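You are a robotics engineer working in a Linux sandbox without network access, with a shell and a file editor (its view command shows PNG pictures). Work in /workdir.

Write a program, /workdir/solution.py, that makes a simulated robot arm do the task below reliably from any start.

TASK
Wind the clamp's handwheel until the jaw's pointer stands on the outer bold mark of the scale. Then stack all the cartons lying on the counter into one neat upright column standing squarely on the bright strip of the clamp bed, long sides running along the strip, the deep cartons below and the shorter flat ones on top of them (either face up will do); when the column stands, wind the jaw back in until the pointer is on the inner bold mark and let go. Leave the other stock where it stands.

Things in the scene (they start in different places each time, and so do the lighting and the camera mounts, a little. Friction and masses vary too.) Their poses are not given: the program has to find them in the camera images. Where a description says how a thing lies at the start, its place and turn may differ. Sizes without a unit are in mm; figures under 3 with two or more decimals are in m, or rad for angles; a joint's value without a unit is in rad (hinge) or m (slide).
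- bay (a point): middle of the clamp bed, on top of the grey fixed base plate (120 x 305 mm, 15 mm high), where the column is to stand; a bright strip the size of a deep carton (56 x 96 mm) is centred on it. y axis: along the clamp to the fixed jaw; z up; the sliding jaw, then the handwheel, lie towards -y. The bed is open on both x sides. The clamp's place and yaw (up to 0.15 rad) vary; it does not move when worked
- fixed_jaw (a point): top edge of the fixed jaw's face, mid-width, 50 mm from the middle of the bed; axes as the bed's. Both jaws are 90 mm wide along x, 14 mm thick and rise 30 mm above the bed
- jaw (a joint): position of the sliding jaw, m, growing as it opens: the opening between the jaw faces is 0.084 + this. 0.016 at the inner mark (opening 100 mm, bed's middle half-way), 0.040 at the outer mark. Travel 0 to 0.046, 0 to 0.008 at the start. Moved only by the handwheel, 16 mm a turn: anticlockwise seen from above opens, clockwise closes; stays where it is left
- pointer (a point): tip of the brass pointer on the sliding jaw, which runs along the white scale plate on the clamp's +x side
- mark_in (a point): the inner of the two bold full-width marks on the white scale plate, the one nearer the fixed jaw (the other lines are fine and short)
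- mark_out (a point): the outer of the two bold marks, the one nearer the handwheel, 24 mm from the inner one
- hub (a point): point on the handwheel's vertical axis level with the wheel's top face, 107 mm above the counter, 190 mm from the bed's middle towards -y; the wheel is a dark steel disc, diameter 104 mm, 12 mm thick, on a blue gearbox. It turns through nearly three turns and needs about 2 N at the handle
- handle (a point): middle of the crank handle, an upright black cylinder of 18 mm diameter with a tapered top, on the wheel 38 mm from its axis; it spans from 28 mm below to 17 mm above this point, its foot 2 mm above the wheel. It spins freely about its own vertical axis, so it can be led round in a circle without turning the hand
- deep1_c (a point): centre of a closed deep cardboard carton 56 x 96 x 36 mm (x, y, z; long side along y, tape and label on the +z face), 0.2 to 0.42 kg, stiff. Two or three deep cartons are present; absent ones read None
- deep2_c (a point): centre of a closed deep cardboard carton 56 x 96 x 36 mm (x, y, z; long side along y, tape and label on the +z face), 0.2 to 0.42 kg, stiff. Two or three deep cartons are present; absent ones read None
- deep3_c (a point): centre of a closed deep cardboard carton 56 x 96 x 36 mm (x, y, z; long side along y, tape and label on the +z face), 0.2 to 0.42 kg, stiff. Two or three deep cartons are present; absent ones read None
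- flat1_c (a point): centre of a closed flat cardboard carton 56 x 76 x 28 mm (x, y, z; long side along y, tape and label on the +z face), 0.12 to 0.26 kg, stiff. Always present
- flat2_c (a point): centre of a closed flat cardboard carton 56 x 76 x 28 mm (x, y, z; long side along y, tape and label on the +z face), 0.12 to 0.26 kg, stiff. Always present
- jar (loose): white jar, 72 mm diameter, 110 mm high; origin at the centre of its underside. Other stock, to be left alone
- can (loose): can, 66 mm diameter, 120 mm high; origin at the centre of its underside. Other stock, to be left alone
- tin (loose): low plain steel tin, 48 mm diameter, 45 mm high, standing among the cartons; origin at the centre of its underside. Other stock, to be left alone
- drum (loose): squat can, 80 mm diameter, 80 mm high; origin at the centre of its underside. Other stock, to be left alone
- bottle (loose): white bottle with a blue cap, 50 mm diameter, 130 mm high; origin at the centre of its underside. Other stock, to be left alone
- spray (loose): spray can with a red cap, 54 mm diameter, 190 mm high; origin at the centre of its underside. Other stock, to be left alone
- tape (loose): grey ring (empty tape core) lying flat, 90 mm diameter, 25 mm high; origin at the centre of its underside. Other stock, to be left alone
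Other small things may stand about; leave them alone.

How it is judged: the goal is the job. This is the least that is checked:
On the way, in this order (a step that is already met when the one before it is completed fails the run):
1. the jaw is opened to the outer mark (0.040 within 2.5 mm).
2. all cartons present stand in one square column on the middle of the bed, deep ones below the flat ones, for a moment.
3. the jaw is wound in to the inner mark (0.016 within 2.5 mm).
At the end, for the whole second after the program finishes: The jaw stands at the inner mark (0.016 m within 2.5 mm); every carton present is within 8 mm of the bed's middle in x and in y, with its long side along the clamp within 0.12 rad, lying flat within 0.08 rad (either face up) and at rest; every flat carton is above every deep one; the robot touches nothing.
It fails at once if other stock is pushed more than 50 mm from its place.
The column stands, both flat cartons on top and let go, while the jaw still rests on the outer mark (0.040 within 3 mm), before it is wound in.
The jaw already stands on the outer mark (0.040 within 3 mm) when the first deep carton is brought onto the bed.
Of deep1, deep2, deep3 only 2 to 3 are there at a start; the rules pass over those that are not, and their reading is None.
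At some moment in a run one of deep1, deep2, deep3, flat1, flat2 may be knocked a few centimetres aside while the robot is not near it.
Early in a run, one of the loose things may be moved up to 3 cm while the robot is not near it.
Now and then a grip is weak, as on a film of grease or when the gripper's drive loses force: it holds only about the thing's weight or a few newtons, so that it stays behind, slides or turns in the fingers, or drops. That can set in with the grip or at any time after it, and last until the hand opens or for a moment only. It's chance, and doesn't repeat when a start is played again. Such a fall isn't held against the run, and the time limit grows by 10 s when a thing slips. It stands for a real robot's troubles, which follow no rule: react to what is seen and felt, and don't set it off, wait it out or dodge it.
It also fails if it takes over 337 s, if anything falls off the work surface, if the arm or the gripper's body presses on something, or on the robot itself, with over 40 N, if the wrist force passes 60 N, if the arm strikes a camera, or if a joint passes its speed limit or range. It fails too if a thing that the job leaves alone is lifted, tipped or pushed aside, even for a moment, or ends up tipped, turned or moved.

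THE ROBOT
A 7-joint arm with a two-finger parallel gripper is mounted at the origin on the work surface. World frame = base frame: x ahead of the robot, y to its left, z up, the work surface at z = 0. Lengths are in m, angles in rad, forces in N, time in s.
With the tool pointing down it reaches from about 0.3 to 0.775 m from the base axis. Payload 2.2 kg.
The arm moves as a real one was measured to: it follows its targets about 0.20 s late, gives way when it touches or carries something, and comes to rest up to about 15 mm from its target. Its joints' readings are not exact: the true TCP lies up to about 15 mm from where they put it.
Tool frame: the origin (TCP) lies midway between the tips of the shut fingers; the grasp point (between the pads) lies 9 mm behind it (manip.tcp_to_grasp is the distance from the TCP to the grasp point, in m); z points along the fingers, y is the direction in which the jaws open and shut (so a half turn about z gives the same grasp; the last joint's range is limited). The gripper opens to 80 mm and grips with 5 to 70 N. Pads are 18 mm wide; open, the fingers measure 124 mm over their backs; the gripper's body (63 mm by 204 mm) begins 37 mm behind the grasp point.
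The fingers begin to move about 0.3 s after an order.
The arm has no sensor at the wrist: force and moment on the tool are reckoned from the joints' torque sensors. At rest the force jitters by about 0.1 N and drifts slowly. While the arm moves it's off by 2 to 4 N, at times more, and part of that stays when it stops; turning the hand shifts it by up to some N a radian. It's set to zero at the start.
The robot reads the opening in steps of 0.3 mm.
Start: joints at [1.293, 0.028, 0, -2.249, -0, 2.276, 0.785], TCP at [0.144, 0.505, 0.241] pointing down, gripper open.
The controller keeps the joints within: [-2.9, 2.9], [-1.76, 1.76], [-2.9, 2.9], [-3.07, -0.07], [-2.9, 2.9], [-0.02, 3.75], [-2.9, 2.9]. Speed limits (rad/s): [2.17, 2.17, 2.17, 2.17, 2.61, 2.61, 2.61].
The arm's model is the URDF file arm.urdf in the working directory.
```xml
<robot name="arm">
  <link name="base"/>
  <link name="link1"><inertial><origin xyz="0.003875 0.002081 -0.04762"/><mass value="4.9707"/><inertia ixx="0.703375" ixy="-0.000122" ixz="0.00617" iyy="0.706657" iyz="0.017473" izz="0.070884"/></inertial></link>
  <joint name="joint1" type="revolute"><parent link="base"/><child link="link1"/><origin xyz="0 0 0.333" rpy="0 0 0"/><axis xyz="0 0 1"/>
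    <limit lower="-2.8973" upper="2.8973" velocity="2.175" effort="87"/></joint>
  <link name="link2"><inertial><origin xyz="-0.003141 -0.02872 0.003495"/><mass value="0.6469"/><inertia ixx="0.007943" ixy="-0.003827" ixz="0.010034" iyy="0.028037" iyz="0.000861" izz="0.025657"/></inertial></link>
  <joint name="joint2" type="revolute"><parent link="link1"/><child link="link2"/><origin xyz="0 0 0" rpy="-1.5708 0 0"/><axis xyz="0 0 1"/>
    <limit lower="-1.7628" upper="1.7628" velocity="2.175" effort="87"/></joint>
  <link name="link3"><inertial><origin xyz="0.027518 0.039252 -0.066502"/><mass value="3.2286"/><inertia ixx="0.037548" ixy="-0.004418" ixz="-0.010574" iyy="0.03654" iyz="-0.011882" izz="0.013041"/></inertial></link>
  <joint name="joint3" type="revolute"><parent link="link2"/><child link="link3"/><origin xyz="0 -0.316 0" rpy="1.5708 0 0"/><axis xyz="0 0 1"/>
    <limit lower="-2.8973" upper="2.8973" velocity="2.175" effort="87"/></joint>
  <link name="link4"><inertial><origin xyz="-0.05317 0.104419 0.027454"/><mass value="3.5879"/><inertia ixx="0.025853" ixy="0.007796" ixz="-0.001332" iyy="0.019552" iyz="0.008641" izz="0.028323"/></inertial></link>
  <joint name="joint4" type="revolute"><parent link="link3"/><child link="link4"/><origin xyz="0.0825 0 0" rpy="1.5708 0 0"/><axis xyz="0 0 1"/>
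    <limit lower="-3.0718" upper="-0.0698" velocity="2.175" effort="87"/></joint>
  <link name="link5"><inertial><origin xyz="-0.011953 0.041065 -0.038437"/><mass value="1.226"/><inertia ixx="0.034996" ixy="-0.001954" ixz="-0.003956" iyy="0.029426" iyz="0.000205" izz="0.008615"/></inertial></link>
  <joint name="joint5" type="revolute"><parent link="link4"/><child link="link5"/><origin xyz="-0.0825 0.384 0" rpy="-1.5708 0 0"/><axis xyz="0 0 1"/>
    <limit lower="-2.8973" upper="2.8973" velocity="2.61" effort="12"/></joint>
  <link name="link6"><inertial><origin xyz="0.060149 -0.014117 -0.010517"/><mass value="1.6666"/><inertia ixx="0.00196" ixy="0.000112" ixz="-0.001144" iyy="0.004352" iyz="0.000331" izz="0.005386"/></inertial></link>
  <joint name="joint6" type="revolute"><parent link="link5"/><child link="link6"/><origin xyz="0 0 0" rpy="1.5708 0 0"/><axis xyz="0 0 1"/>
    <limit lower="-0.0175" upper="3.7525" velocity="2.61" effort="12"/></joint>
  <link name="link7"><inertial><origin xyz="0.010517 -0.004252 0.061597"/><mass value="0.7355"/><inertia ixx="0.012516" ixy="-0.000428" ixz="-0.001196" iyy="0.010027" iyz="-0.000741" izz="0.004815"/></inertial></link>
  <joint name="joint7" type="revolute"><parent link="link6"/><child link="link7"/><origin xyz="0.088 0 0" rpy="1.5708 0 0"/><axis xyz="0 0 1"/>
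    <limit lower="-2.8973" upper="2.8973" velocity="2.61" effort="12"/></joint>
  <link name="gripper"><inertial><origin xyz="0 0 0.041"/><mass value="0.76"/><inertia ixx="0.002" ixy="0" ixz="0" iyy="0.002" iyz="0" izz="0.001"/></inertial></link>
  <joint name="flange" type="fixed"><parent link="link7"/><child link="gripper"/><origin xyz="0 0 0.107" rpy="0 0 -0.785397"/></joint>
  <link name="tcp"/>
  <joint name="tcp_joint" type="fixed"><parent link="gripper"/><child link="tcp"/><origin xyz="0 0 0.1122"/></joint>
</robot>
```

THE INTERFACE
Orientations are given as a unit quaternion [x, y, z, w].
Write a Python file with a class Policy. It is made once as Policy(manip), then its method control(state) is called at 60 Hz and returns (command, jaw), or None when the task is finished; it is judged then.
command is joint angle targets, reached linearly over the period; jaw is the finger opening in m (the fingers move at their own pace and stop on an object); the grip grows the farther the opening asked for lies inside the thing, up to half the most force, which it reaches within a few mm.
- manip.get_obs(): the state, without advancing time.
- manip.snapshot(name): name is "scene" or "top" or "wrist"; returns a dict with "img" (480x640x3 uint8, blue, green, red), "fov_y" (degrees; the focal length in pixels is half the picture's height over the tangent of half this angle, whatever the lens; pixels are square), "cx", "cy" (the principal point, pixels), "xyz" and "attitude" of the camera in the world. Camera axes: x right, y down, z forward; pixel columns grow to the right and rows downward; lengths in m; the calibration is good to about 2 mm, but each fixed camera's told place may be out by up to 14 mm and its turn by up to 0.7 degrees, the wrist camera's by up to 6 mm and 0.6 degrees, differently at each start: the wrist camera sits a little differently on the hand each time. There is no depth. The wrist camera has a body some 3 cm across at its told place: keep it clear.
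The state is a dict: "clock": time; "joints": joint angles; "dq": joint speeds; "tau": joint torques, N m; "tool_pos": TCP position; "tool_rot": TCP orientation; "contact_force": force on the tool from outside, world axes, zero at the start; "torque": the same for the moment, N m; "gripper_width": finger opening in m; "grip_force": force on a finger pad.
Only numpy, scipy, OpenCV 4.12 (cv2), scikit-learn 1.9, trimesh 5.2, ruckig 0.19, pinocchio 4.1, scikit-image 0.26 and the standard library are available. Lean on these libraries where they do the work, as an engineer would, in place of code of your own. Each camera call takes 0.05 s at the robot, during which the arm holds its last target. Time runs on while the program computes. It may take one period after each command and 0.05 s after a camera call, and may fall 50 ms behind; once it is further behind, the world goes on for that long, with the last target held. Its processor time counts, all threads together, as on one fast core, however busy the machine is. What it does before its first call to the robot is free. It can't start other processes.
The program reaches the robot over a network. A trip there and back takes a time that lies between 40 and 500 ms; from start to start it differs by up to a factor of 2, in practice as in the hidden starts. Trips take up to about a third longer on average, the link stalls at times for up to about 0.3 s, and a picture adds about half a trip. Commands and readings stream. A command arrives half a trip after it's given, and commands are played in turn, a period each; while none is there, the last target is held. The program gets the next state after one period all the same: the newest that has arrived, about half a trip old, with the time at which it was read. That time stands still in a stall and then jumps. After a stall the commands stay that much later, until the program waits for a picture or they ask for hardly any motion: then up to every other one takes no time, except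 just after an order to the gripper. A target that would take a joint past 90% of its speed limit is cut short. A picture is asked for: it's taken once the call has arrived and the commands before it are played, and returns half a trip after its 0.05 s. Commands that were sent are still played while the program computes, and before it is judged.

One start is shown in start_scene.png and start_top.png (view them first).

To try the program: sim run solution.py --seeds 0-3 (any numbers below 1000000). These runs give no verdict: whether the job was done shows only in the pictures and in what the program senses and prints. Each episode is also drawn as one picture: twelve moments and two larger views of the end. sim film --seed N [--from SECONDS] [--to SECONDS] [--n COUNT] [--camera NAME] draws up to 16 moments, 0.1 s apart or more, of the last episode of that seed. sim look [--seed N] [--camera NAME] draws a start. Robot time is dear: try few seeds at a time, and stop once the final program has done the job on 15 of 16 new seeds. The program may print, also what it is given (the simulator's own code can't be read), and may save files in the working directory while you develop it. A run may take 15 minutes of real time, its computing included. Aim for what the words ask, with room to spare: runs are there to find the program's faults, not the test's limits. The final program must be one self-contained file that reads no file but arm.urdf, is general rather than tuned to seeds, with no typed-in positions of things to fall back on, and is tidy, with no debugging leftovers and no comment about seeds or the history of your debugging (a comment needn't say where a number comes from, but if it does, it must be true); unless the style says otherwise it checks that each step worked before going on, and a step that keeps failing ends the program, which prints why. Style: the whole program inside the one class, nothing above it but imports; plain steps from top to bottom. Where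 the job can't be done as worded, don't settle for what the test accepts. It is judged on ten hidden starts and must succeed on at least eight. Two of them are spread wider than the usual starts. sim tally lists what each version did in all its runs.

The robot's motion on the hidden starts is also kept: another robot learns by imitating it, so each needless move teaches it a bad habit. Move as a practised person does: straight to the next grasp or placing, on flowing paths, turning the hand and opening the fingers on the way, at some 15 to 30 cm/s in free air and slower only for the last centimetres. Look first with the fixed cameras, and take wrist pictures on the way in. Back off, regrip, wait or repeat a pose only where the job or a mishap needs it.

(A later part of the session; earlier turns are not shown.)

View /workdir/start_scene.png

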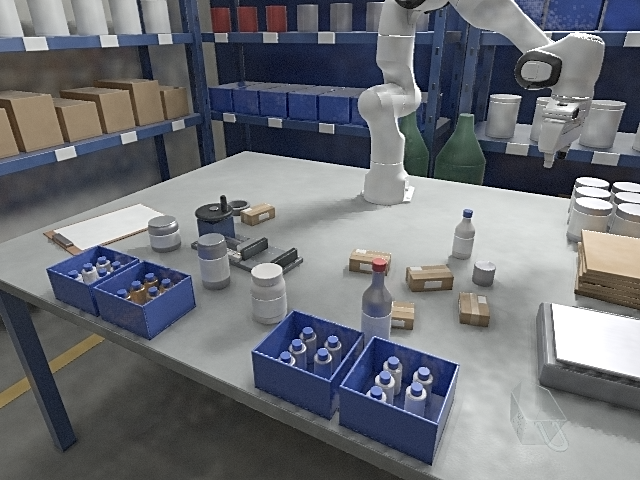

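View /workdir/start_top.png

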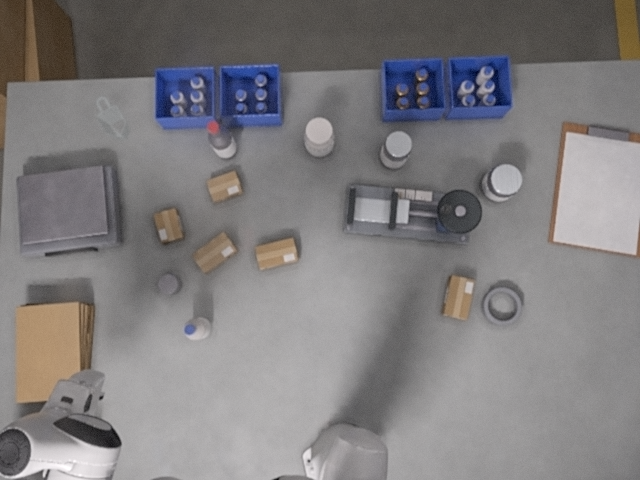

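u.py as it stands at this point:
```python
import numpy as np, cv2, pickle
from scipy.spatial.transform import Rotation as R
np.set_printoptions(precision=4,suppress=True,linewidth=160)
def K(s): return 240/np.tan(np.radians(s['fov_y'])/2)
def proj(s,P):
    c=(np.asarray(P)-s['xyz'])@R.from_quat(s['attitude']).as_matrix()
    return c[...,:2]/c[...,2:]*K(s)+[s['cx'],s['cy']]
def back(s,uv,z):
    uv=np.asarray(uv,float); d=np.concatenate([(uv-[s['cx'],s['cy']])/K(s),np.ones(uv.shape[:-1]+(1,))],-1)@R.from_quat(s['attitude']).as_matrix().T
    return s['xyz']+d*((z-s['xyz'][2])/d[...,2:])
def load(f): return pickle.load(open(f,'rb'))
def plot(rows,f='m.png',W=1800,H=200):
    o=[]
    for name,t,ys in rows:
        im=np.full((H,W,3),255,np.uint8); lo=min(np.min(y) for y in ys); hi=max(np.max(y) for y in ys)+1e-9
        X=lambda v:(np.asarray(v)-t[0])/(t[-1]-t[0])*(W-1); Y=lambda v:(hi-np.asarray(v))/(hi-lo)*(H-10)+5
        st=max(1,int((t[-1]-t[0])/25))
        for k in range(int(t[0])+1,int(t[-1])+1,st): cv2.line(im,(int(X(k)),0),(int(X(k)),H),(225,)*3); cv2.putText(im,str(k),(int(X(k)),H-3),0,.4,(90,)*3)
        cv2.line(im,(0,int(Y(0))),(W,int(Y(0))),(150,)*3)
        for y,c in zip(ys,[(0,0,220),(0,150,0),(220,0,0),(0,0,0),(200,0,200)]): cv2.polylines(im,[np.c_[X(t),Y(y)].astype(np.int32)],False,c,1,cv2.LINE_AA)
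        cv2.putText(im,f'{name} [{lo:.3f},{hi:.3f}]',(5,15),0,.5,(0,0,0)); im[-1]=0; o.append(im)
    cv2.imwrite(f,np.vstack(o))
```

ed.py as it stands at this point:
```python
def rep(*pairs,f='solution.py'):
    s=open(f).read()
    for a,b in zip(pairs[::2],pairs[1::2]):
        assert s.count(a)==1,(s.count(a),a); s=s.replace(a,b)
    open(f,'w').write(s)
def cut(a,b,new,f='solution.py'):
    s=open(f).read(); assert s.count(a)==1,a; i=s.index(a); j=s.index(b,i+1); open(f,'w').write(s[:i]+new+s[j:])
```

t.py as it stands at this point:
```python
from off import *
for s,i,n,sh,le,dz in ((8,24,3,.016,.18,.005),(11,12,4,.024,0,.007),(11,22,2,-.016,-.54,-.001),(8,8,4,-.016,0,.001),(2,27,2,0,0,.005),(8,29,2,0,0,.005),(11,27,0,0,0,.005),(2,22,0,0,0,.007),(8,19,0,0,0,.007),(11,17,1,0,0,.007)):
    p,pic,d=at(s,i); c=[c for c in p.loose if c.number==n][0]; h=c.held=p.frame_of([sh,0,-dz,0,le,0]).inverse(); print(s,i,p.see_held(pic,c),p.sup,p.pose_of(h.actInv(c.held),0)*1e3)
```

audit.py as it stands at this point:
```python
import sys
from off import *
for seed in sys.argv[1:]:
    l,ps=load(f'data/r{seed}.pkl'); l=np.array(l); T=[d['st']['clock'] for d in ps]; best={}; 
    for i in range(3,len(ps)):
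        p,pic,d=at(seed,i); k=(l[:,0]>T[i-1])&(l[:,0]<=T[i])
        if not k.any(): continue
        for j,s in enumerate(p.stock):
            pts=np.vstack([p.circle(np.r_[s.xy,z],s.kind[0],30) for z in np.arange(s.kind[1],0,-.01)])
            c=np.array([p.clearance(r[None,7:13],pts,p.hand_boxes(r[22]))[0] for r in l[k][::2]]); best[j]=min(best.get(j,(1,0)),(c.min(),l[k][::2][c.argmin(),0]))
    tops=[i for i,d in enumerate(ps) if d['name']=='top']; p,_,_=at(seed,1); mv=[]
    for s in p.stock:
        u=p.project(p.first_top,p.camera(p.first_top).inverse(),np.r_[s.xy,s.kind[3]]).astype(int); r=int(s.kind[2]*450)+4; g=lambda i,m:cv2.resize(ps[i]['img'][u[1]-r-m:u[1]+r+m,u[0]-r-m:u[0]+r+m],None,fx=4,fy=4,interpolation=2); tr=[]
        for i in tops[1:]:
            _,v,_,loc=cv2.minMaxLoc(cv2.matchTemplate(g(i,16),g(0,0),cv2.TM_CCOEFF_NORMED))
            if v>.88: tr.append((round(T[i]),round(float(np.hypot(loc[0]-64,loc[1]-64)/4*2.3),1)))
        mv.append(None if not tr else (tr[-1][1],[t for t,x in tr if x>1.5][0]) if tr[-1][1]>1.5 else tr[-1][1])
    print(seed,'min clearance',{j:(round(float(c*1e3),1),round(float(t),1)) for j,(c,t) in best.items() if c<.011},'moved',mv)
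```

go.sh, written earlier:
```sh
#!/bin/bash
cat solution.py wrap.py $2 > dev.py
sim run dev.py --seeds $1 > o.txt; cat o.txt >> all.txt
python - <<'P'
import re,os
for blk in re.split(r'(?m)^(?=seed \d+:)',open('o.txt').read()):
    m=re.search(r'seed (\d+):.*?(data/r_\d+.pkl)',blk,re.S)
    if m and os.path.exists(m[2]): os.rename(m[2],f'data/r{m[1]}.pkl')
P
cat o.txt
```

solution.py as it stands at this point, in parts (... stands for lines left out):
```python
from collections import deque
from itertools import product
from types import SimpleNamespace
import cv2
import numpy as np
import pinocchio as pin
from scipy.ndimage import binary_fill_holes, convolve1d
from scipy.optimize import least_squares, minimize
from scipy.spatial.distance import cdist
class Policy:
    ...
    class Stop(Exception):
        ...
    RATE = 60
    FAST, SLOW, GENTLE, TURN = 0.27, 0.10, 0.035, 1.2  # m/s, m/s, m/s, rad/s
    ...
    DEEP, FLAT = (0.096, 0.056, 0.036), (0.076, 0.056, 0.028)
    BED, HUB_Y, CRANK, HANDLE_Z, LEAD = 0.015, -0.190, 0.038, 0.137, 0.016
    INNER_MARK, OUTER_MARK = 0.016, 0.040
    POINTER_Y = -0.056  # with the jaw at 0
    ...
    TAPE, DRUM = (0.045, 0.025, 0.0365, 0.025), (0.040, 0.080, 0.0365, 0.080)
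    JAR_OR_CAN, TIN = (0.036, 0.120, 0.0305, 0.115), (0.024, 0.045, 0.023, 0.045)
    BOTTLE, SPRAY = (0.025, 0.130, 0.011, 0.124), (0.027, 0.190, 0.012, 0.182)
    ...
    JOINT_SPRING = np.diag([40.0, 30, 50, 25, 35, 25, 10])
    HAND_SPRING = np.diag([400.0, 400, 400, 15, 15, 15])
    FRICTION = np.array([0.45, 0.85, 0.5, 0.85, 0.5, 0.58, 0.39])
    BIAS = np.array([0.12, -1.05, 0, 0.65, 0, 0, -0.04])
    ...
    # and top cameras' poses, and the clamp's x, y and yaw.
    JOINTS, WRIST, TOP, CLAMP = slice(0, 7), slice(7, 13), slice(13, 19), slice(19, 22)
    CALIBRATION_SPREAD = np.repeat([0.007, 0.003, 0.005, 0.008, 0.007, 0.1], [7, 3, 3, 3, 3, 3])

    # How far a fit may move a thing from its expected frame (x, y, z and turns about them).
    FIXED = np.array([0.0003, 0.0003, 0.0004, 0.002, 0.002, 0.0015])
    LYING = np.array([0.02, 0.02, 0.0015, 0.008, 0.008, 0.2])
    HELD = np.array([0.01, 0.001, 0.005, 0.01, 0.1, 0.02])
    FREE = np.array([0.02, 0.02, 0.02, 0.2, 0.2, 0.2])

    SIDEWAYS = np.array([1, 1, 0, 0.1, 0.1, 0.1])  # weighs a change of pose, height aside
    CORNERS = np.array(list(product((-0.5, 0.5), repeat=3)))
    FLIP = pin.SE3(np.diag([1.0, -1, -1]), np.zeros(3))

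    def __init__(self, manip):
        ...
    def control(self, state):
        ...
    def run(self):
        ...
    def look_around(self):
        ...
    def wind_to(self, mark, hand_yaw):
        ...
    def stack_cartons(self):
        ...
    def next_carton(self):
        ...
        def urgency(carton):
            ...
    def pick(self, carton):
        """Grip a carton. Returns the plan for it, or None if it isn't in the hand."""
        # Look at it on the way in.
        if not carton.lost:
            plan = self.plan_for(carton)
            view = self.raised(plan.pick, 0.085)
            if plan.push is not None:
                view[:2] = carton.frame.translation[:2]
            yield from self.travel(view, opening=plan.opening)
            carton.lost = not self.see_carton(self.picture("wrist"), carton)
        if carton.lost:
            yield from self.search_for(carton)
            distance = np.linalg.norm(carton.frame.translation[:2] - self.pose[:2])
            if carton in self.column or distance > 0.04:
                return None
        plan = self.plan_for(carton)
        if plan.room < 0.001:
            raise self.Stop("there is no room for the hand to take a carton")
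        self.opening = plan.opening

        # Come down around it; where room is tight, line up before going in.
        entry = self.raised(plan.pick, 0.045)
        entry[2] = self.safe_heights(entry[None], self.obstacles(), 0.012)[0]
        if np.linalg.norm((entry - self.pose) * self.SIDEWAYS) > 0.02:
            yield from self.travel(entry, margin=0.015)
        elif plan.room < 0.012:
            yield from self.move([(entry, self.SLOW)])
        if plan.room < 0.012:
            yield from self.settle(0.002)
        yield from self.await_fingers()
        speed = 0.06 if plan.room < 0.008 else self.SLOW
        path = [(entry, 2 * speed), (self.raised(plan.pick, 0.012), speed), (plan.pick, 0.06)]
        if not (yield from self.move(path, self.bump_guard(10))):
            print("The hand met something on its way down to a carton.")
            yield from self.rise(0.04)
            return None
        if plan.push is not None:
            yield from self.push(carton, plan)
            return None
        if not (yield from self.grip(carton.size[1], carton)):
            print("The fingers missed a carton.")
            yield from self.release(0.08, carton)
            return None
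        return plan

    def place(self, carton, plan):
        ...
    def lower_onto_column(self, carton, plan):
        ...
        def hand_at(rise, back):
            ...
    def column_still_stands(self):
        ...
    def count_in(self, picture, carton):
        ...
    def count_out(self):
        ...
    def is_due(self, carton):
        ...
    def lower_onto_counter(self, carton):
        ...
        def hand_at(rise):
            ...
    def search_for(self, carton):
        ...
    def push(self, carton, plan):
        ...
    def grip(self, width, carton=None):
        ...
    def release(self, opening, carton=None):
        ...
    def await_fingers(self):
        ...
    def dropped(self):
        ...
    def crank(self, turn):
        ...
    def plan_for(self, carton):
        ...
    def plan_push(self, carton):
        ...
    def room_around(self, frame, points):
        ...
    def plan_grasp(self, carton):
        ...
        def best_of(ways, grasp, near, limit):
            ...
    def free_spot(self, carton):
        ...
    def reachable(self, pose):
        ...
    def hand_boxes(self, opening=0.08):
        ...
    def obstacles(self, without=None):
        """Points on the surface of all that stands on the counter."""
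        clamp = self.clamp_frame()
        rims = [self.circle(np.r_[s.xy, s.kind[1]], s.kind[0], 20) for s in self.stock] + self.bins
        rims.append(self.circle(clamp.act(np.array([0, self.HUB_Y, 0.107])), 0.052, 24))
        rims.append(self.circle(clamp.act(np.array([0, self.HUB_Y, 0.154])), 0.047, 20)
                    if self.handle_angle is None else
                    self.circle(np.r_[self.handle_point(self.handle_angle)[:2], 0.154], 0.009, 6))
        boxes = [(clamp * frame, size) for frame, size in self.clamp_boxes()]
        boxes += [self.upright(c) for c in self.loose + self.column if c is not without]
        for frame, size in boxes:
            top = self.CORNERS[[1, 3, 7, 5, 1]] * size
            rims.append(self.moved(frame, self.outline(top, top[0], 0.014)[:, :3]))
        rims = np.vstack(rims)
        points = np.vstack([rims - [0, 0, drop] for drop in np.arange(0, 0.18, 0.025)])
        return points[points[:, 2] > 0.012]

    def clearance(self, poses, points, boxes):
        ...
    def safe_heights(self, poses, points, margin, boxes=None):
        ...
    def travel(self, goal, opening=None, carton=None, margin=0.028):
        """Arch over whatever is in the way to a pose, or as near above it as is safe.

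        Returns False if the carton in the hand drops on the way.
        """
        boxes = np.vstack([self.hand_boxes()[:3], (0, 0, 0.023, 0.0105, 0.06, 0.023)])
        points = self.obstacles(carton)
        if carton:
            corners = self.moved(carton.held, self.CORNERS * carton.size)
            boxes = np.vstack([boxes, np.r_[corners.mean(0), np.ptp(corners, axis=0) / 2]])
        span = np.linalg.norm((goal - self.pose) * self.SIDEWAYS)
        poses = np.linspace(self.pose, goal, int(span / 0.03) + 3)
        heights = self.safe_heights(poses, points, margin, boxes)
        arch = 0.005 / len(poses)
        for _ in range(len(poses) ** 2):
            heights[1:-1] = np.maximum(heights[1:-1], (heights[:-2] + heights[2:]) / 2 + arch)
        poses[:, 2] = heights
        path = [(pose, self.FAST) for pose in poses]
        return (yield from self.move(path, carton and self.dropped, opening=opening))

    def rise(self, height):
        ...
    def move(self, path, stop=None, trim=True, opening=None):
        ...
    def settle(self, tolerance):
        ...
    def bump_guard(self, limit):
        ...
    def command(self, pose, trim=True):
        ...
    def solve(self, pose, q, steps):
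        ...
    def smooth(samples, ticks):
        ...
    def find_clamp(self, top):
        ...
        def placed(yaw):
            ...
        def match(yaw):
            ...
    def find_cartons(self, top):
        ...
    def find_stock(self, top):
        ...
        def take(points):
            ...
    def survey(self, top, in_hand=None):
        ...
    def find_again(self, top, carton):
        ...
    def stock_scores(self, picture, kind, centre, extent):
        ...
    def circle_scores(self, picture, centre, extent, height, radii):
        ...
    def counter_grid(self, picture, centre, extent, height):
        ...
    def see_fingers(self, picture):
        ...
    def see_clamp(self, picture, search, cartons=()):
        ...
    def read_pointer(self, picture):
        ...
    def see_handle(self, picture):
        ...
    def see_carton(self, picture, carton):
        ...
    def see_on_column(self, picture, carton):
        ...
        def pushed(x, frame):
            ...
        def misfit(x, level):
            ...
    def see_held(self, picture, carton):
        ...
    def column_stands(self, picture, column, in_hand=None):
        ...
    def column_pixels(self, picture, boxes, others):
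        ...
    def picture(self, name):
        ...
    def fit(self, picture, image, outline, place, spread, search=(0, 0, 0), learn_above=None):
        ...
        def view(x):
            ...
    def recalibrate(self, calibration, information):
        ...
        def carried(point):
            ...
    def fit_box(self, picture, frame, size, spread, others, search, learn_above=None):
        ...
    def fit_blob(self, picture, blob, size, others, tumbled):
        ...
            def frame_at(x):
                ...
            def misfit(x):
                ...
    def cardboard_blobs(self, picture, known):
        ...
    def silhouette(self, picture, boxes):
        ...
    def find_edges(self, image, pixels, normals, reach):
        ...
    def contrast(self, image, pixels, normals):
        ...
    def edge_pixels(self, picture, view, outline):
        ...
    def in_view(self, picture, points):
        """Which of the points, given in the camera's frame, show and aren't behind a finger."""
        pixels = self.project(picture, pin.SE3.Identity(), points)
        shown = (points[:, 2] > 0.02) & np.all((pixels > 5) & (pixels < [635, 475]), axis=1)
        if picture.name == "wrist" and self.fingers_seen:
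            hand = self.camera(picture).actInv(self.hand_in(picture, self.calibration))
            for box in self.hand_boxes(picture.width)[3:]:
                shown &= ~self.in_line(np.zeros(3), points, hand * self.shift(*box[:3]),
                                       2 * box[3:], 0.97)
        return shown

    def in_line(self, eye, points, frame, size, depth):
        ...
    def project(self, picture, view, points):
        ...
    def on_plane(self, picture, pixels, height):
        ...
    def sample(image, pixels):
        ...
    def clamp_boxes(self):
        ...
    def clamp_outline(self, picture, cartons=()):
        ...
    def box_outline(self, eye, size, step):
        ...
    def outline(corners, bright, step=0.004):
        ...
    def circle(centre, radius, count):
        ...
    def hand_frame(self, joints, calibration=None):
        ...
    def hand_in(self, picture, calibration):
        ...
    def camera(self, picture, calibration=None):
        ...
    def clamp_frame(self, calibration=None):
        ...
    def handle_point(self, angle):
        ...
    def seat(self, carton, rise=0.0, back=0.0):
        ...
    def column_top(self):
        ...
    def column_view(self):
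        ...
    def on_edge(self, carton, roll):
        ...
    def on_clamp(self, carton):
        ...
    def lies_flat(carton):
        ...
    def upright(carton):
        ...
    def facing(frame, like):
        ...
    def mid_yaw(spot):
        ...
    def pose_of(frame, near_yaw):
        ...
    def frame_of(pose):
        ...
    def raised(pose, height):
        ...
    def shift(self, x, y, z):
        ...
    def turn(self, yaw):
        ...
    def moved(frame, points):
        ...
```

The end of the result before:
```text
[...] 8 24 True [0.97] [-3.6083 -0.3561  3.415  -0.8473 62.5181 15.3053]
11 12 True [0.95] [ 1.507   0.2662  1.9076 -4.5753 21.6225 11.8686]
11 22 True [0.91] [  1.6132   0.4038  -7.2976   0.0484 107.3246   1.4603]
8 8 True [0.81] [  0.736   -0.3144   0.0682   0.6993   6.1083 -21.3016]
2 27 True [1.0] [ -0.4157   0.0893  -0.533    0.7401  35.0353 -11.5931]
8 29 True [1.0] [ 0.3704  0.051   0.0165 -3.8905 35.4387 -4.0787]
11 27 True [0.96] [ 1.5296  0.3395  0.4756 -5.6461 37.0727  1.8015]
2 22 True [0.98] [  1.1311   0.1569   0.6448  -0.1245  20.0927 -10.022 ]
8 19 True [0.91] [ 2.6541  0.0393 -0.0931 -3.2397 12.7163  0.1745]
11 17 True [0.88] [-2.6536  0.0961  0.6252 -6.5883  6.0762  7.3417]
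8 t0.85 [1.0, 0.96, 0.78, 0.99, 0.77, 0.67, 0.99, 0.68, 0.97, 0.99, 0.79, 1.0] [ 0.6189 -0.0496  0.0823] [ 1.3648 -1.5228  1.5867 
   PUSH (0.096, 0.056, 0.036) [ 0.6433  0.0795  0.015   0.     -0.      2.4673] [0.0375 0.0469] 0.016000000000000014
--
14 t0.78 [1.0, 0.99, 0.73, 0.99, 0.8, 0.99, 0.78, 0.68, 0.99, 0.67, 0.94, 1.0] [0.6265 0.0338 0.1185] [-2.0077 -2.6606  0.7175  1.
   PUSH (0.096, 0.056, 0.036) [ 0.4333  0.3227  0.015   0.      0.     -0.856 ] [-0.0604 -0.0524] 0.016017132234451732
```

```bash
cd /workdir; python - <<'E'
from u import *
np.set_printoptions(precision=1,linewidth=200)
for s,a,b in ((2,20.1,21.1),(11,44.2,46.8),(11,47.5,48.2)):
    l,ps=load(f'data/r{s}.pkl'); l=np.array(l); l=l[(l[:,0]>a)&(l[:,0]<b)]; r=l[0 if b-a<2 else -1,1:7]
    print(np.c_[l[:,0],(l[:,1:4]-r[:3])*1e3,(l[:,7:13]-r)*1e3,l[:,13:19]*1e3][::6])
E
```

```text
[[ 20.1   0.    0.    0.    1.1   0.5   0.7  -1.7  -2.4  -1.1   0.8   1.5   1.3  -2.4  -9.1  -2.4]
 [ 20.2   0.   -0.    0.9   1.1   0.5   0.7  -1.7  -2.4  -1.    0.7   1.4   1.2  -2.2  -8.7  -2.2]
 [ 20.3   0.   -0.    8.6   1.1   0.5   0.8  -1.7  -2.4  -1.    0.5   1.3   1.   -1.9  -8.3  -2. ]
 [ 20.4   0.   -0.   27.7   1.2   0.5   0.9  -1.9  -2.4  -1.    0.3   1.2   1.   -1.6  -7.9  -1.9]
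 [ 20.5   0.   -0.   53.7   1.6   0.6   2.3  -3.4  -2.1  -0.2   0.1   1.1   1.   -1.2  -7.6  -1.8]
 [ 20.6   0.   -0.   80.5   2.5   1.3  10.   -3.6  -3.8   0.8  -0.1   1.    0.9  -0.9  -7.   -1.7]
 [ 20.7  -0.   -0.1 107.3   4.4   2.   28.2  -3.7  -6.5   0.6  -0.1   0.9   0.8  -0.8  -6.2  -1.5]
 [ 20.8  -0.4  -3.1 131.9   6.8   2.4  55.1  -5.7  -7.8   1.2  -0.1   0.8   0.7  -0.7  -5.5  -1.3]
 [ 20.9  -2.  -15.6 149.7   8.2   2.4  86.1  -8.4  -8.1   1.8  -0.    0.7   0.6  -0.6  -4.8  -1.2]
 [ 21.   -4.8 -37.7 160.4   8.5   1.3 116.4 -12.2  -7.    0.3  -0.    0.6   0.6  -0.5  -4.3  -1. ]]
[[ 44.3  -0.8  -1.   94.9  -4.    0.3  89.8  -2.4   0.3 -13.7  -0.1  -0.   -0.1  -0.2   0.4   0.4]
 [ 44.4  -0.8  -1.   94.1  -2.3   1.3  90.7  -4.1   0.   -9.6   0.2  -0.3   0.7   0.3   0.7   0.4]
 [ 44.5  -0.6  -0.8  90.1  -1.    2.   92.7  -5.8   1.1  -7.4   0.3  -0.8   1.2   1.2   0.8   0.4]
 [ 44.6  -0.3  -0.4  82.6  -0.2   2.4  93.8  -6.5   1.9  -6.2   0.3  -1.3   1.4   2.3   0.7   0.1]
 [ 44.7  -0.1  -0.1  76.   -0.    2.3  93.9  -6.2   2.6  -5.4   0.2  -1.8   1.3   3.4   0.5  -0.3]
 [ 44.7  -0.   -0.   73.3  -0.    2.3  93.9  -6.2   2.6  -5.4   0.2  -1.8   1.3   3.4   0.5  -0.3]
 [ 44.9   0.    0.   73.    0.2   1.5  88.3  -4.8   3.8  -2.1   0.1  -2.    1.3   3.8   0.3  -0.6]
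 [ 45.   -0.    0.   73.   -0.3   0.9  82.4  -3.1   2.2  -1.5   0.   -2.3   1.3   4.5  -0.1  -1.1]
 [ 45.1  -0.    0.   72.2  -0.4   0.5  78.3  -2.5   1.8  -0.7   0.1  -2.4   1.3   5.   -0.3  -1.3]
 [ 45.2  -0.    0.   69.3  -0.4   0.3  75.4  -2.    1.3  -0.2   0.1  -2.5   1.3   5.3  -0.5  -1.5]
 [ 45.3   0.    0.   64.1  -0.6   0.1  74.1  -1.    0.3  -0.5   0.2  -2.6   1.3   5.6  -0.6  -1.6]
 [ 45.4   0.    0.   58.2  -0.6  -0.1  73.9  -0.7   0.2  -0.6   0.3  -2.6   1.3   5.7  -0.7  -1.5]
 [ 45.5   0.    0.   52.3  -0.4  -0.2  73.9  -0.6   0.5  -0.8   0.4  -2.5   1.1   5.8  -0.7  -1.4]
 [ 45.6   0.    0.   46.4  -0.   -0.4  72.7  -1.    1.6  -0.8   0.4  -2.5   1.1   5.9  -0.9  -1.3]
 [ 45.7   0.    0.   40.4   0.3  -0.8  69.   -1.3   2.6  -1.    0.3  -2.4   1.1   6.1  -1.3  -1.1]
 [ 45.8   0.    0.   34.5   0.4  -1.4  63.9  -0.9   2.7  -1.4   0.3  -2.2   1.1   6.3  -1.7  -0.9]
 [ 45.9   0.    0.   28.6   0.4  -1.9  57.9  -0.2   2.3  -1.8   0.2  -2.    1.1   6.3  -2.   -0.7]
 [ 46.    0.    0.   22.7   0.4  -2.4  50.    0.8   1.7  -2.2   0.2  -1.8   1.1   6.3  -2.1  -0.6]
 [ 46.1   0.    0.   16.8   0.4  -2.4  44.2   1.3   1.1  -2.3   0.1  -1.5   1.1   6.1  -2.3  -0.2]
 [ 46.2   0.    0.   10.9   0.3  -2.2  38.7   1.6   0.7  -2.1   0.1  -1.1   1.1   5.9  -2.5   0.1]
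 [ 46.3   0.    0.    5.3   0.2  -1.9  31.9   1.7   0.6  -1.9   0.1  -0.8   1.1   5.7  -2.5   0.4]
 [ 46.4   0.    0.    1.4   0.2  -1.7  26.1   1.8   0.5  -1.7   0.   -0.6   1.    5.4  -2.6   0.6]
 [ 46.5   0.    0.    0.1   0.1  -1.4  20.3   1.7   0.4  -1.4   0.   -0.3   1.1   5.2  -2.7   0.8]
 [ 46.6   0.    0.    0.    0.1  -1.   14.5   1.6   0.4  -1.   -0.   -0.2   1.1   4.9  -2.8   1. ]
 [ 46.7   0.    0.    0.    0.   -0.8   8.8   1.6   0.1  -0.8  -0.   -0.    1.2   4.6  -2.8   1.2]]
[[ 47.5   0.    0.    0.    1.7   0.7   1.2  -1.2   0.8   1.   -0.    0.1   1.2   4.2  -2.7   1.4]
 [ 47.6  -0.    0.    0.9   1.6   0.7   1.2  -1.2   0.8   1.   -0.3   0.    1.    4.4  -2.8   1.2]
 [ 47.7  -0.    0.    8.6   1.7   0.7   1.2  -1.2   0.8   1.   -0.5  -0.1   0.8   4.6  -2.9   1. ]
 [ 47.8  -0.    0.   27.8   1.7   0.7   1.2  -1.2   0.8   1.   -0.8  -0.2   0.6   4.8  -3.    0.9]
 [ 47.9  -0.   -0.1  53.7   1.8   0.8   1.6  -1.6   1.3   1.3  -1.1  -0.3   0.6   5.   -3.2   0.7]
 [ 48.   -0.2  -1.6  80.3   1.8   1.2   6.2  -2.   -1.1   3.1  -1.2  -0.4   0.6   4.9  -3.1   0.5]
 [ 48.1  -0.9  -7.3 106.    2.1   2.2  20.1  -1.1  -5.5   3.   -1.   -0.3   0.5   4.3  -2.7   0.5]]
```

```bash
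cd /workdir; python - <<'E'
from ed import *
rep("        path = [(pose, self.FAST) for pose in poses]\n","""        # A quick lift swings the hand outwards, so it rises slowly from beside stock.
        beside = self.clearance([self.pose], self.walls(self.stock_rims()), boxes)[0] < 0.018
        speeds = [self.SLOW if beside else self.FAST] + [self.FAST] * (len(poses) - 1)
        path = list(zip(poses, speeds))
""",
"        rims = [self.circle(np.r_[s.xy, s.kind[1]], s.kind[0], 20) for s in self.stock] + self.bins\n","        rims = self.stock_rims()\n",
"        rims = np.vstack(rims)\n",'''        return self.walls(rims)

    def stock_rims(self):
        return [self.circle(np.r_[s.xy, s.kind[1]], s.kind[0], 20) for s in self.stock] + self.bins

    @staticmethod
    def walls(rims):
        """Points on upright walls from the rims down to the counter."""
        rims = np.vstack(rims)
''',
"2 * box[3:], 0.97)","2 * box[3:] + 0.001, np.inf)",
"HELD = np.array([0.01, 0.001, 0.005, 0.01, 0.1, 0.02])","HELD = np.array([0.01, 0.001, 0.005, 0.005, 0.03, 0.005])",
"if plan.room < 0.001:","if plan.room < 0:")
E
export OMP_NUM_THREADS=1; python t.py; ./go.sh 20-23 | grep -vE "pointer True|clamp#.* (0.9|1.0)"; python audit.py 20 21 22 23
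```

```text
8 24 True [0.91] [-4.416  -0.0183  0.6652  0.0894  0.098   0.4668]
11 12 True [0.94] [ 1.5042  0.5973  0.6994 -0.1882 14.579   0.8656]
11 22 True [0.89] [ 1.7056  0.4053 -7.7568  0.6804 75.8473  2.5564]
8 8 True [0.89] [  0.5931  -0.4958  -0.2971  -0.5677  -4.516  -15.411 ]
2 27 True [0.9] [-0.4009 -0.2232 -1.1303 -0.4613 13.9053 -0.7097]
8 29 True [1.0] [ 0.2287 -0.1113 -0.7968  0.0388 12.9538  0.3183]
11 27 True [1.0] [ 1.3492  0.264  -0.4007 -1.1016 14.6812  1.9793]
2 22 True [0.95] [ 0.9186 -0.0996 -0.3795  0.3824 -6.0235 -3.1278]
8 19 True [1.0] [ 2.6183 -0.0464 -0.4147 -0.2298  5.1434  2.4687]
11 17 True [1.0] [-2.5842  0.268   0.119  -1.6324 -4.0774  2.9923]
seed 20: ran (60.55 s, 0.26 s of it while the program computed)
  peaks (forces smoothed over 0.04 s; joint_speed as a share of its limit): {'wrist_N': 10.52, 'joint_speed': 0.57}
  printed:
      3.7 handle 0.20 phase -0.11
     14.3 carton#5 1 True 0.77 [-2.8  2.  -0.3] z 0.0177 [ 0. -0.  1.]
     16.3 plan 1 [ 0.464 -0.405  0.017  0.    -0.     1.379] shift 0.008 room 0.0168 0 1.6
     19.0 held#7 [0.87] [1.8, -0.1, -0.4, 1.0, 3.3, 11.4]
     22.5 COLUMN#9 1 True (1.0, [-0.1, 2.2, -0.7, 0.0, -0.0, 7.5])
     24.6 carton#10 3 True 0.99 [-1.4 -1.8  1.4] z 0.0194 [-0. -0.  1.]
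     26.8 plan 3 [0.564 0.323 0.012 0.    0.    0.445] shift 0.000 room 0.0381 0 1.6
     29.1 held#12 [1.0] [-0.2, -0.3, -1.3, 1.0, -4.5, 1.2]
     32.1 COLUMN#14 2 True (1.0, [0.2, 1.4, -0.5, 0.0, 0.0, -2.5])
     33.9 carton#15 2 True 0.96 [ 0.  -3.4 -0.3] z 0.0137 [-0. -0.  1.]
     36.1 plan 2 [ 0.506  0.17   0.015 -0.     0.     2.828] shift 0.006 room 0.0123 0 1.6
     38.1 held#17 [1.0] [-0.6, -0.3, -0.3, 0.7, 7.0, 1.6]
     40.5 COLUMN#19 3 True (0.95, [0.2, -0.2, -0.9, 0.0, 0.0, -1.7])
     42.9 carton#20 0 True 0.88 [ 2.2 -3.   0.7] z 0.0147 [0. 0. 1.]
     45.0 plan 0 [ 0.393  0.424  0.01   0.    -0.     0.617] shift 0.000 room 0.0195 0 1.6
     47.5 held#22 [1.0] [-0.8, -0.4, -1.0, -0.6, 4.1, 0.1]
     50.0 COLUMN#23 4 True (1.0, [0.9, 1.4, -1.2, -0.0, -0.0, 1.3])
     51.4 handle 3.03 phase -0.03
    Done: 4 cartons stacked, jaw at 16.2 mm.
    data/r_362565.pkl [-0.3, 7.2, 2.8, -7.8, 14.3, -3.4, -1.4, -0.9, 0.3, 2.3, 5.7, 0.0, 1.7]
seed 21: ran (56.91 s, 1.23 s of it while the program computed)
  peaks (forces smoothed over 0.04 s; joint_speed as a share of its limit): {'wrist_N': 10.94, 'joint_speed': 0.5}
  printed:
      4.3 handle 2.82 phase -0.24
     14.7 carton#5 2 True 0.9 [-0.5 -4.2  0.3] z 0.0183 [0. 0. 1.]
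     16.9 plan 2 [ 0.491  0.101  0.011 -0.    -0.     0.789] shift 0.000 room 0.0628 -0.24 1.4
     18.4 held#7 [0.86] [-1.0, 0.1, -1.2, -0.1, -11.5, -0.7]
     21.4 COLUMN#9 1 True (1.0, [-0.8, -0.5, -1.3, 0.0, 0.0, -4.1])
     24.2 carton#10 4 True 0.82 [-0.7 -5.1 -1.1] z 0.0169 [ 0. -0.  1.]
     26.3 plan 4 [ 0.538  0.284  0.01   0.    -0.     2.135] shift 0.000 room 0.0357 -0.24 1.4
     28.3 held#12 [1.0] [0.8, 0.2, 0.7, 1.7, -2.7, -1.8]
     31.0 COLUMN#14 2 True (0.87, [0.5, 3.5, -0.0, 0.0, 0.0, -15.4])
     33.6 carton#15 0 True 0.98 [ 0.8 -2.2 -0.2] z 0.0178 [-0. -0.  1.]
     35.7 plan 0 [0.344 0.277 0.011 0.    0.    1.175] shift 0.000 room 0.0237 0 1.4
     38.2 held#17 [0.85] [1.1, 0.1, -0.5, -0.1, -8.8, -2.2]
     41.7 COLUMN#19 3 True (0.97, [0.1, 1.7, 0.2, 0.0, 0.0, 5.7])
     43.9 carton#20 1 True 0.97 [0.1 1.  0.9] z 0.0149 [0. 0. 1.]
     46.0 plan 1 [ 0.484 -0.4    0.01   0.     0.    -0.138] shift 0.000 room 0.0158 0 1.4
     48.2 held#22 [0.75, 0.88] [-0.2, -0.0, -0.7, 0.8, 1.5, -1.5]
     48.2 COLUMN#22 3 False 
    The column is no longer square; its top carton has to come off.
     52.8 carton#24 0 True 0.71 [ 66.9 -36.4 -76.5] z 0.0285 [-0.03  0.51  0.86]
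     55.1 carton#25 0 True 0.94 [0.1 0.9 1.1] z 0.0296 [-0.02  0.48  0.87]
    Stopped: there is no room for the hand to take a carton
    data/r_361580.pkl [1.0, 7.3, 4.6, -7.7, 16.1, -5.3, 0.0, -0.0, 1.2, 2.5, -2.4, -6.6, -1.7]
seed 22: ran (60.59 s, 0.36 s of it while the program computed)
  peaks (forces smoothed over 0.04 s; joint_speed as a share of its limit): {'wrist_N': 10.91, 'joint_speed': 0.58}
  printed:
      4.1 handle 1.29 phase -0.16
     15.2 carton#5 2 True 0.93 [-0.7 -2.2  0.9] z 0.0189 [-0. -0.  1.]
     17.2 plan 2 [ 0.632  0.168  0.018  0.     0.    -0.061] shift 0.000 room 0.0151 0 1.6
     19.2 held#7 [0.87] [-0.3, -0.0, -1.2, 0.1, -12.0, -0.2]
     21.9 COLUMN#9 1 True (1.0, [0.2, 0.2, -0.1, -0.0, -0.0, 4.0])
     24.5 carton#10 0 True 0.84 [ 1.1 -4.6 -0.6] z 0.0174 [0. 0. 1.]
     26.5 plan 0 [ 0.488  0.41   0.01   0.    -0.     0.336] shift 0.000 room 0.0286 0 1.6
     28.8 held#12 [1.0] [0.0, -0.1, -6.9, 2.6, -33.7, -0.0]
     31.8 COLUMN#14 2 True (1.0, [0.3, 1.1, -1.2, 0.0, 0.0, -1.2])
     33.8 carton#15 1 True 1.0 [ 2.   0.2 -0.2] z 0.0138 [ 0. -0.  1.]
     35.8 plan 1 [ 0.512  0.27   0.009 -0.    -0.     3.073] shift 0.000 room 0.0341 0 1.6
     37.6 held#17 [1.0] [-0.5, -0.2, -0.6, 1.1, -8.8, -1.3]
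     40.0 COLUMN#19 3 True (1.0, [0.2, 0.6, -0.7, 0.0, 0.0, -2.4])
     42.1 carton#20 3 True 0.99 [0.4 0.2 0.9] z 0.0149 [-0.  0.  1.]
     44.3 plan 3 [0.65  0.273 0.01  0.    0.    0.16 ] shift 0.000 room 0.0643 0 1.6
     46.2 held#22 [1.0] [-1.0, -0.1, -0.8, 1.4, -7.2, 0.2]
     49.6 COLUMN#23 4 True (1.0, [0.3, -0.1, -0.6, 0.0, 0.0, -1.8])
     51.0 handle 2.96 phase -0.13
     57.4 clamp#25 0.85 [0.0, -0.0, 0.1]
    Done: 4 cartons stacked, jaw at 16.3 mm.
    data/r_329130.pkl [-2.8, 8.7, 3.3, -4.4, 15.4, -5.8, 0.3, -0.8, -1.8, -1.6, -2.4, -3.4, 2.6]
seed 23: ran (68.7 s, 0.62 s of it while the program computed)
  peaks (forces smoothed over 0.04 s; joint_speed as a share of its limit): {'wrist_N': 10.03, 'joint_speed': 0.76}
  printed:
      3.8 handle 1.06 phase -0.11
     15.6 carton#5 2 True 0.86 [2.4 0.5 0.7] z 0.0187 [0. 0. 1.]
     17.8 plan 2 [ 0.568 -0.385  0.018  0.    -0.     2.672] shift 0.000 room 0.0602 0 1.4
     20.2 held#7 [0.98] [-3.5, -0.1, -16.3, 0.4, -4.4, -2.8]
     22.7 COLUMN#9 1 True (0.93, [-0.5, 0.3, -0.8, 0.0, 0.0, -1.8])
     24.4 carton#10 3 True 0.98 [ 1.8  3.5 -1. ] z 0.0170 [-0. -0.  1.]
     26.5 plan 3 [0.591 0.259 0.01  0.    0.    2.578] shift 0.000 room 0.0350 0 1.4
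     27.9 held#12 [1.0] [1.5, -0.3, 0.1, 1.1, 9.1, -0.7]
     30.8 COLUMN#14 2 True (1.0, [-0.5, 0.9, -1.2, 0.0, -0.0, 2.9])
     32.7 carton#15 4 True 0.78 [-0.2  3.   1.8] z 0.0198 [ 0. -0.  1.]
     34.8 plan 4 [ 0.693  0.11   0.013  0.    -0.36   0.36 ] shift 0.016 room 0.0147 0 1.4
     37.0 held#17 [0.87] [-0.6, -0.1, -6.1, 1.7, 68.4, 1.5]
     39.5 COLUMN#19 3 True (0.91, [-0.9, 0.5, -0.7, -0.0, 0.0, 5.8])
     41.2 carton#20 1 True 0.89 [ 0.3  0.5 -0.5] z 0.0135 [-0. -0.  1.]
     43.6 plan 1 [ 0.383  0.176  0.009 -0.     0.     1.482] shift 0.000 room 0.0346 0 1.4
     45.1 held#22 [1.0] [0.2, -0.3, -1.0, -0.2, 4.6, -1.4]
     47.4 COLUMN#24 4 True (1.0, [0.1, 1.4, -0.9, 0.0, 0.0, -0.7])
     49.5 carton#25 0 True 0.89 [-2.1  2.9 -0.5] z 0.0135 [-0.  0.  1.]
     51.8 plan 0 [0.393 0.343 0.009 0.    0.    0.013] shift 0.000 room 0.0172 0 1.4
     54.9 held#27 [1.0] [-1.0, -0.4, -0.7, 0.5, 2.5, -0.6]
     57.8 COLUMN#28 5 True (1.0, [1.0, 0.5, -1.0, 0.0, 0.0, -0.8])
     59.2 handle 3.04 phase -0.11
    Done: 5 cartons stacked, jaw at 16.0 mm.
    data/r_351570.pkl [0.7, 10.7, 3.3, -1.7, 16.0, -5.7, -1.0, -0.7, -1.9, 4.7, 5.2, -4.5, -3.4]
seed 20 drawn, picture: /workdir/pics/film_24_20.png
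seed 21 drawn, picture: /workdir/pics/film_24_21.png
seed 22 drawn, picture: /workdir/pics/film_24_22.png
seed 23 drawn, picture: /workdir/pics/film_24_23.png
4 run
20 min clearance {} moved [0.0, 0.0, 0.0, 0.0, 0.8, 0.0, 0.0]
21 min clearance {4: (2.5, 22.4)} moved [0.0, 0.0, 0.0, 0.0, (7.1, 46), 0.0]
22 min clearance {} moved [0.0, 0.0, 0.0, 0.0, 0.0, 0.0]
23 min clearance {5: (9.6, 35.7)} moved [0.0, 0.0, 0.0, 0.0, 0.0, 0.0, 0.0]
```

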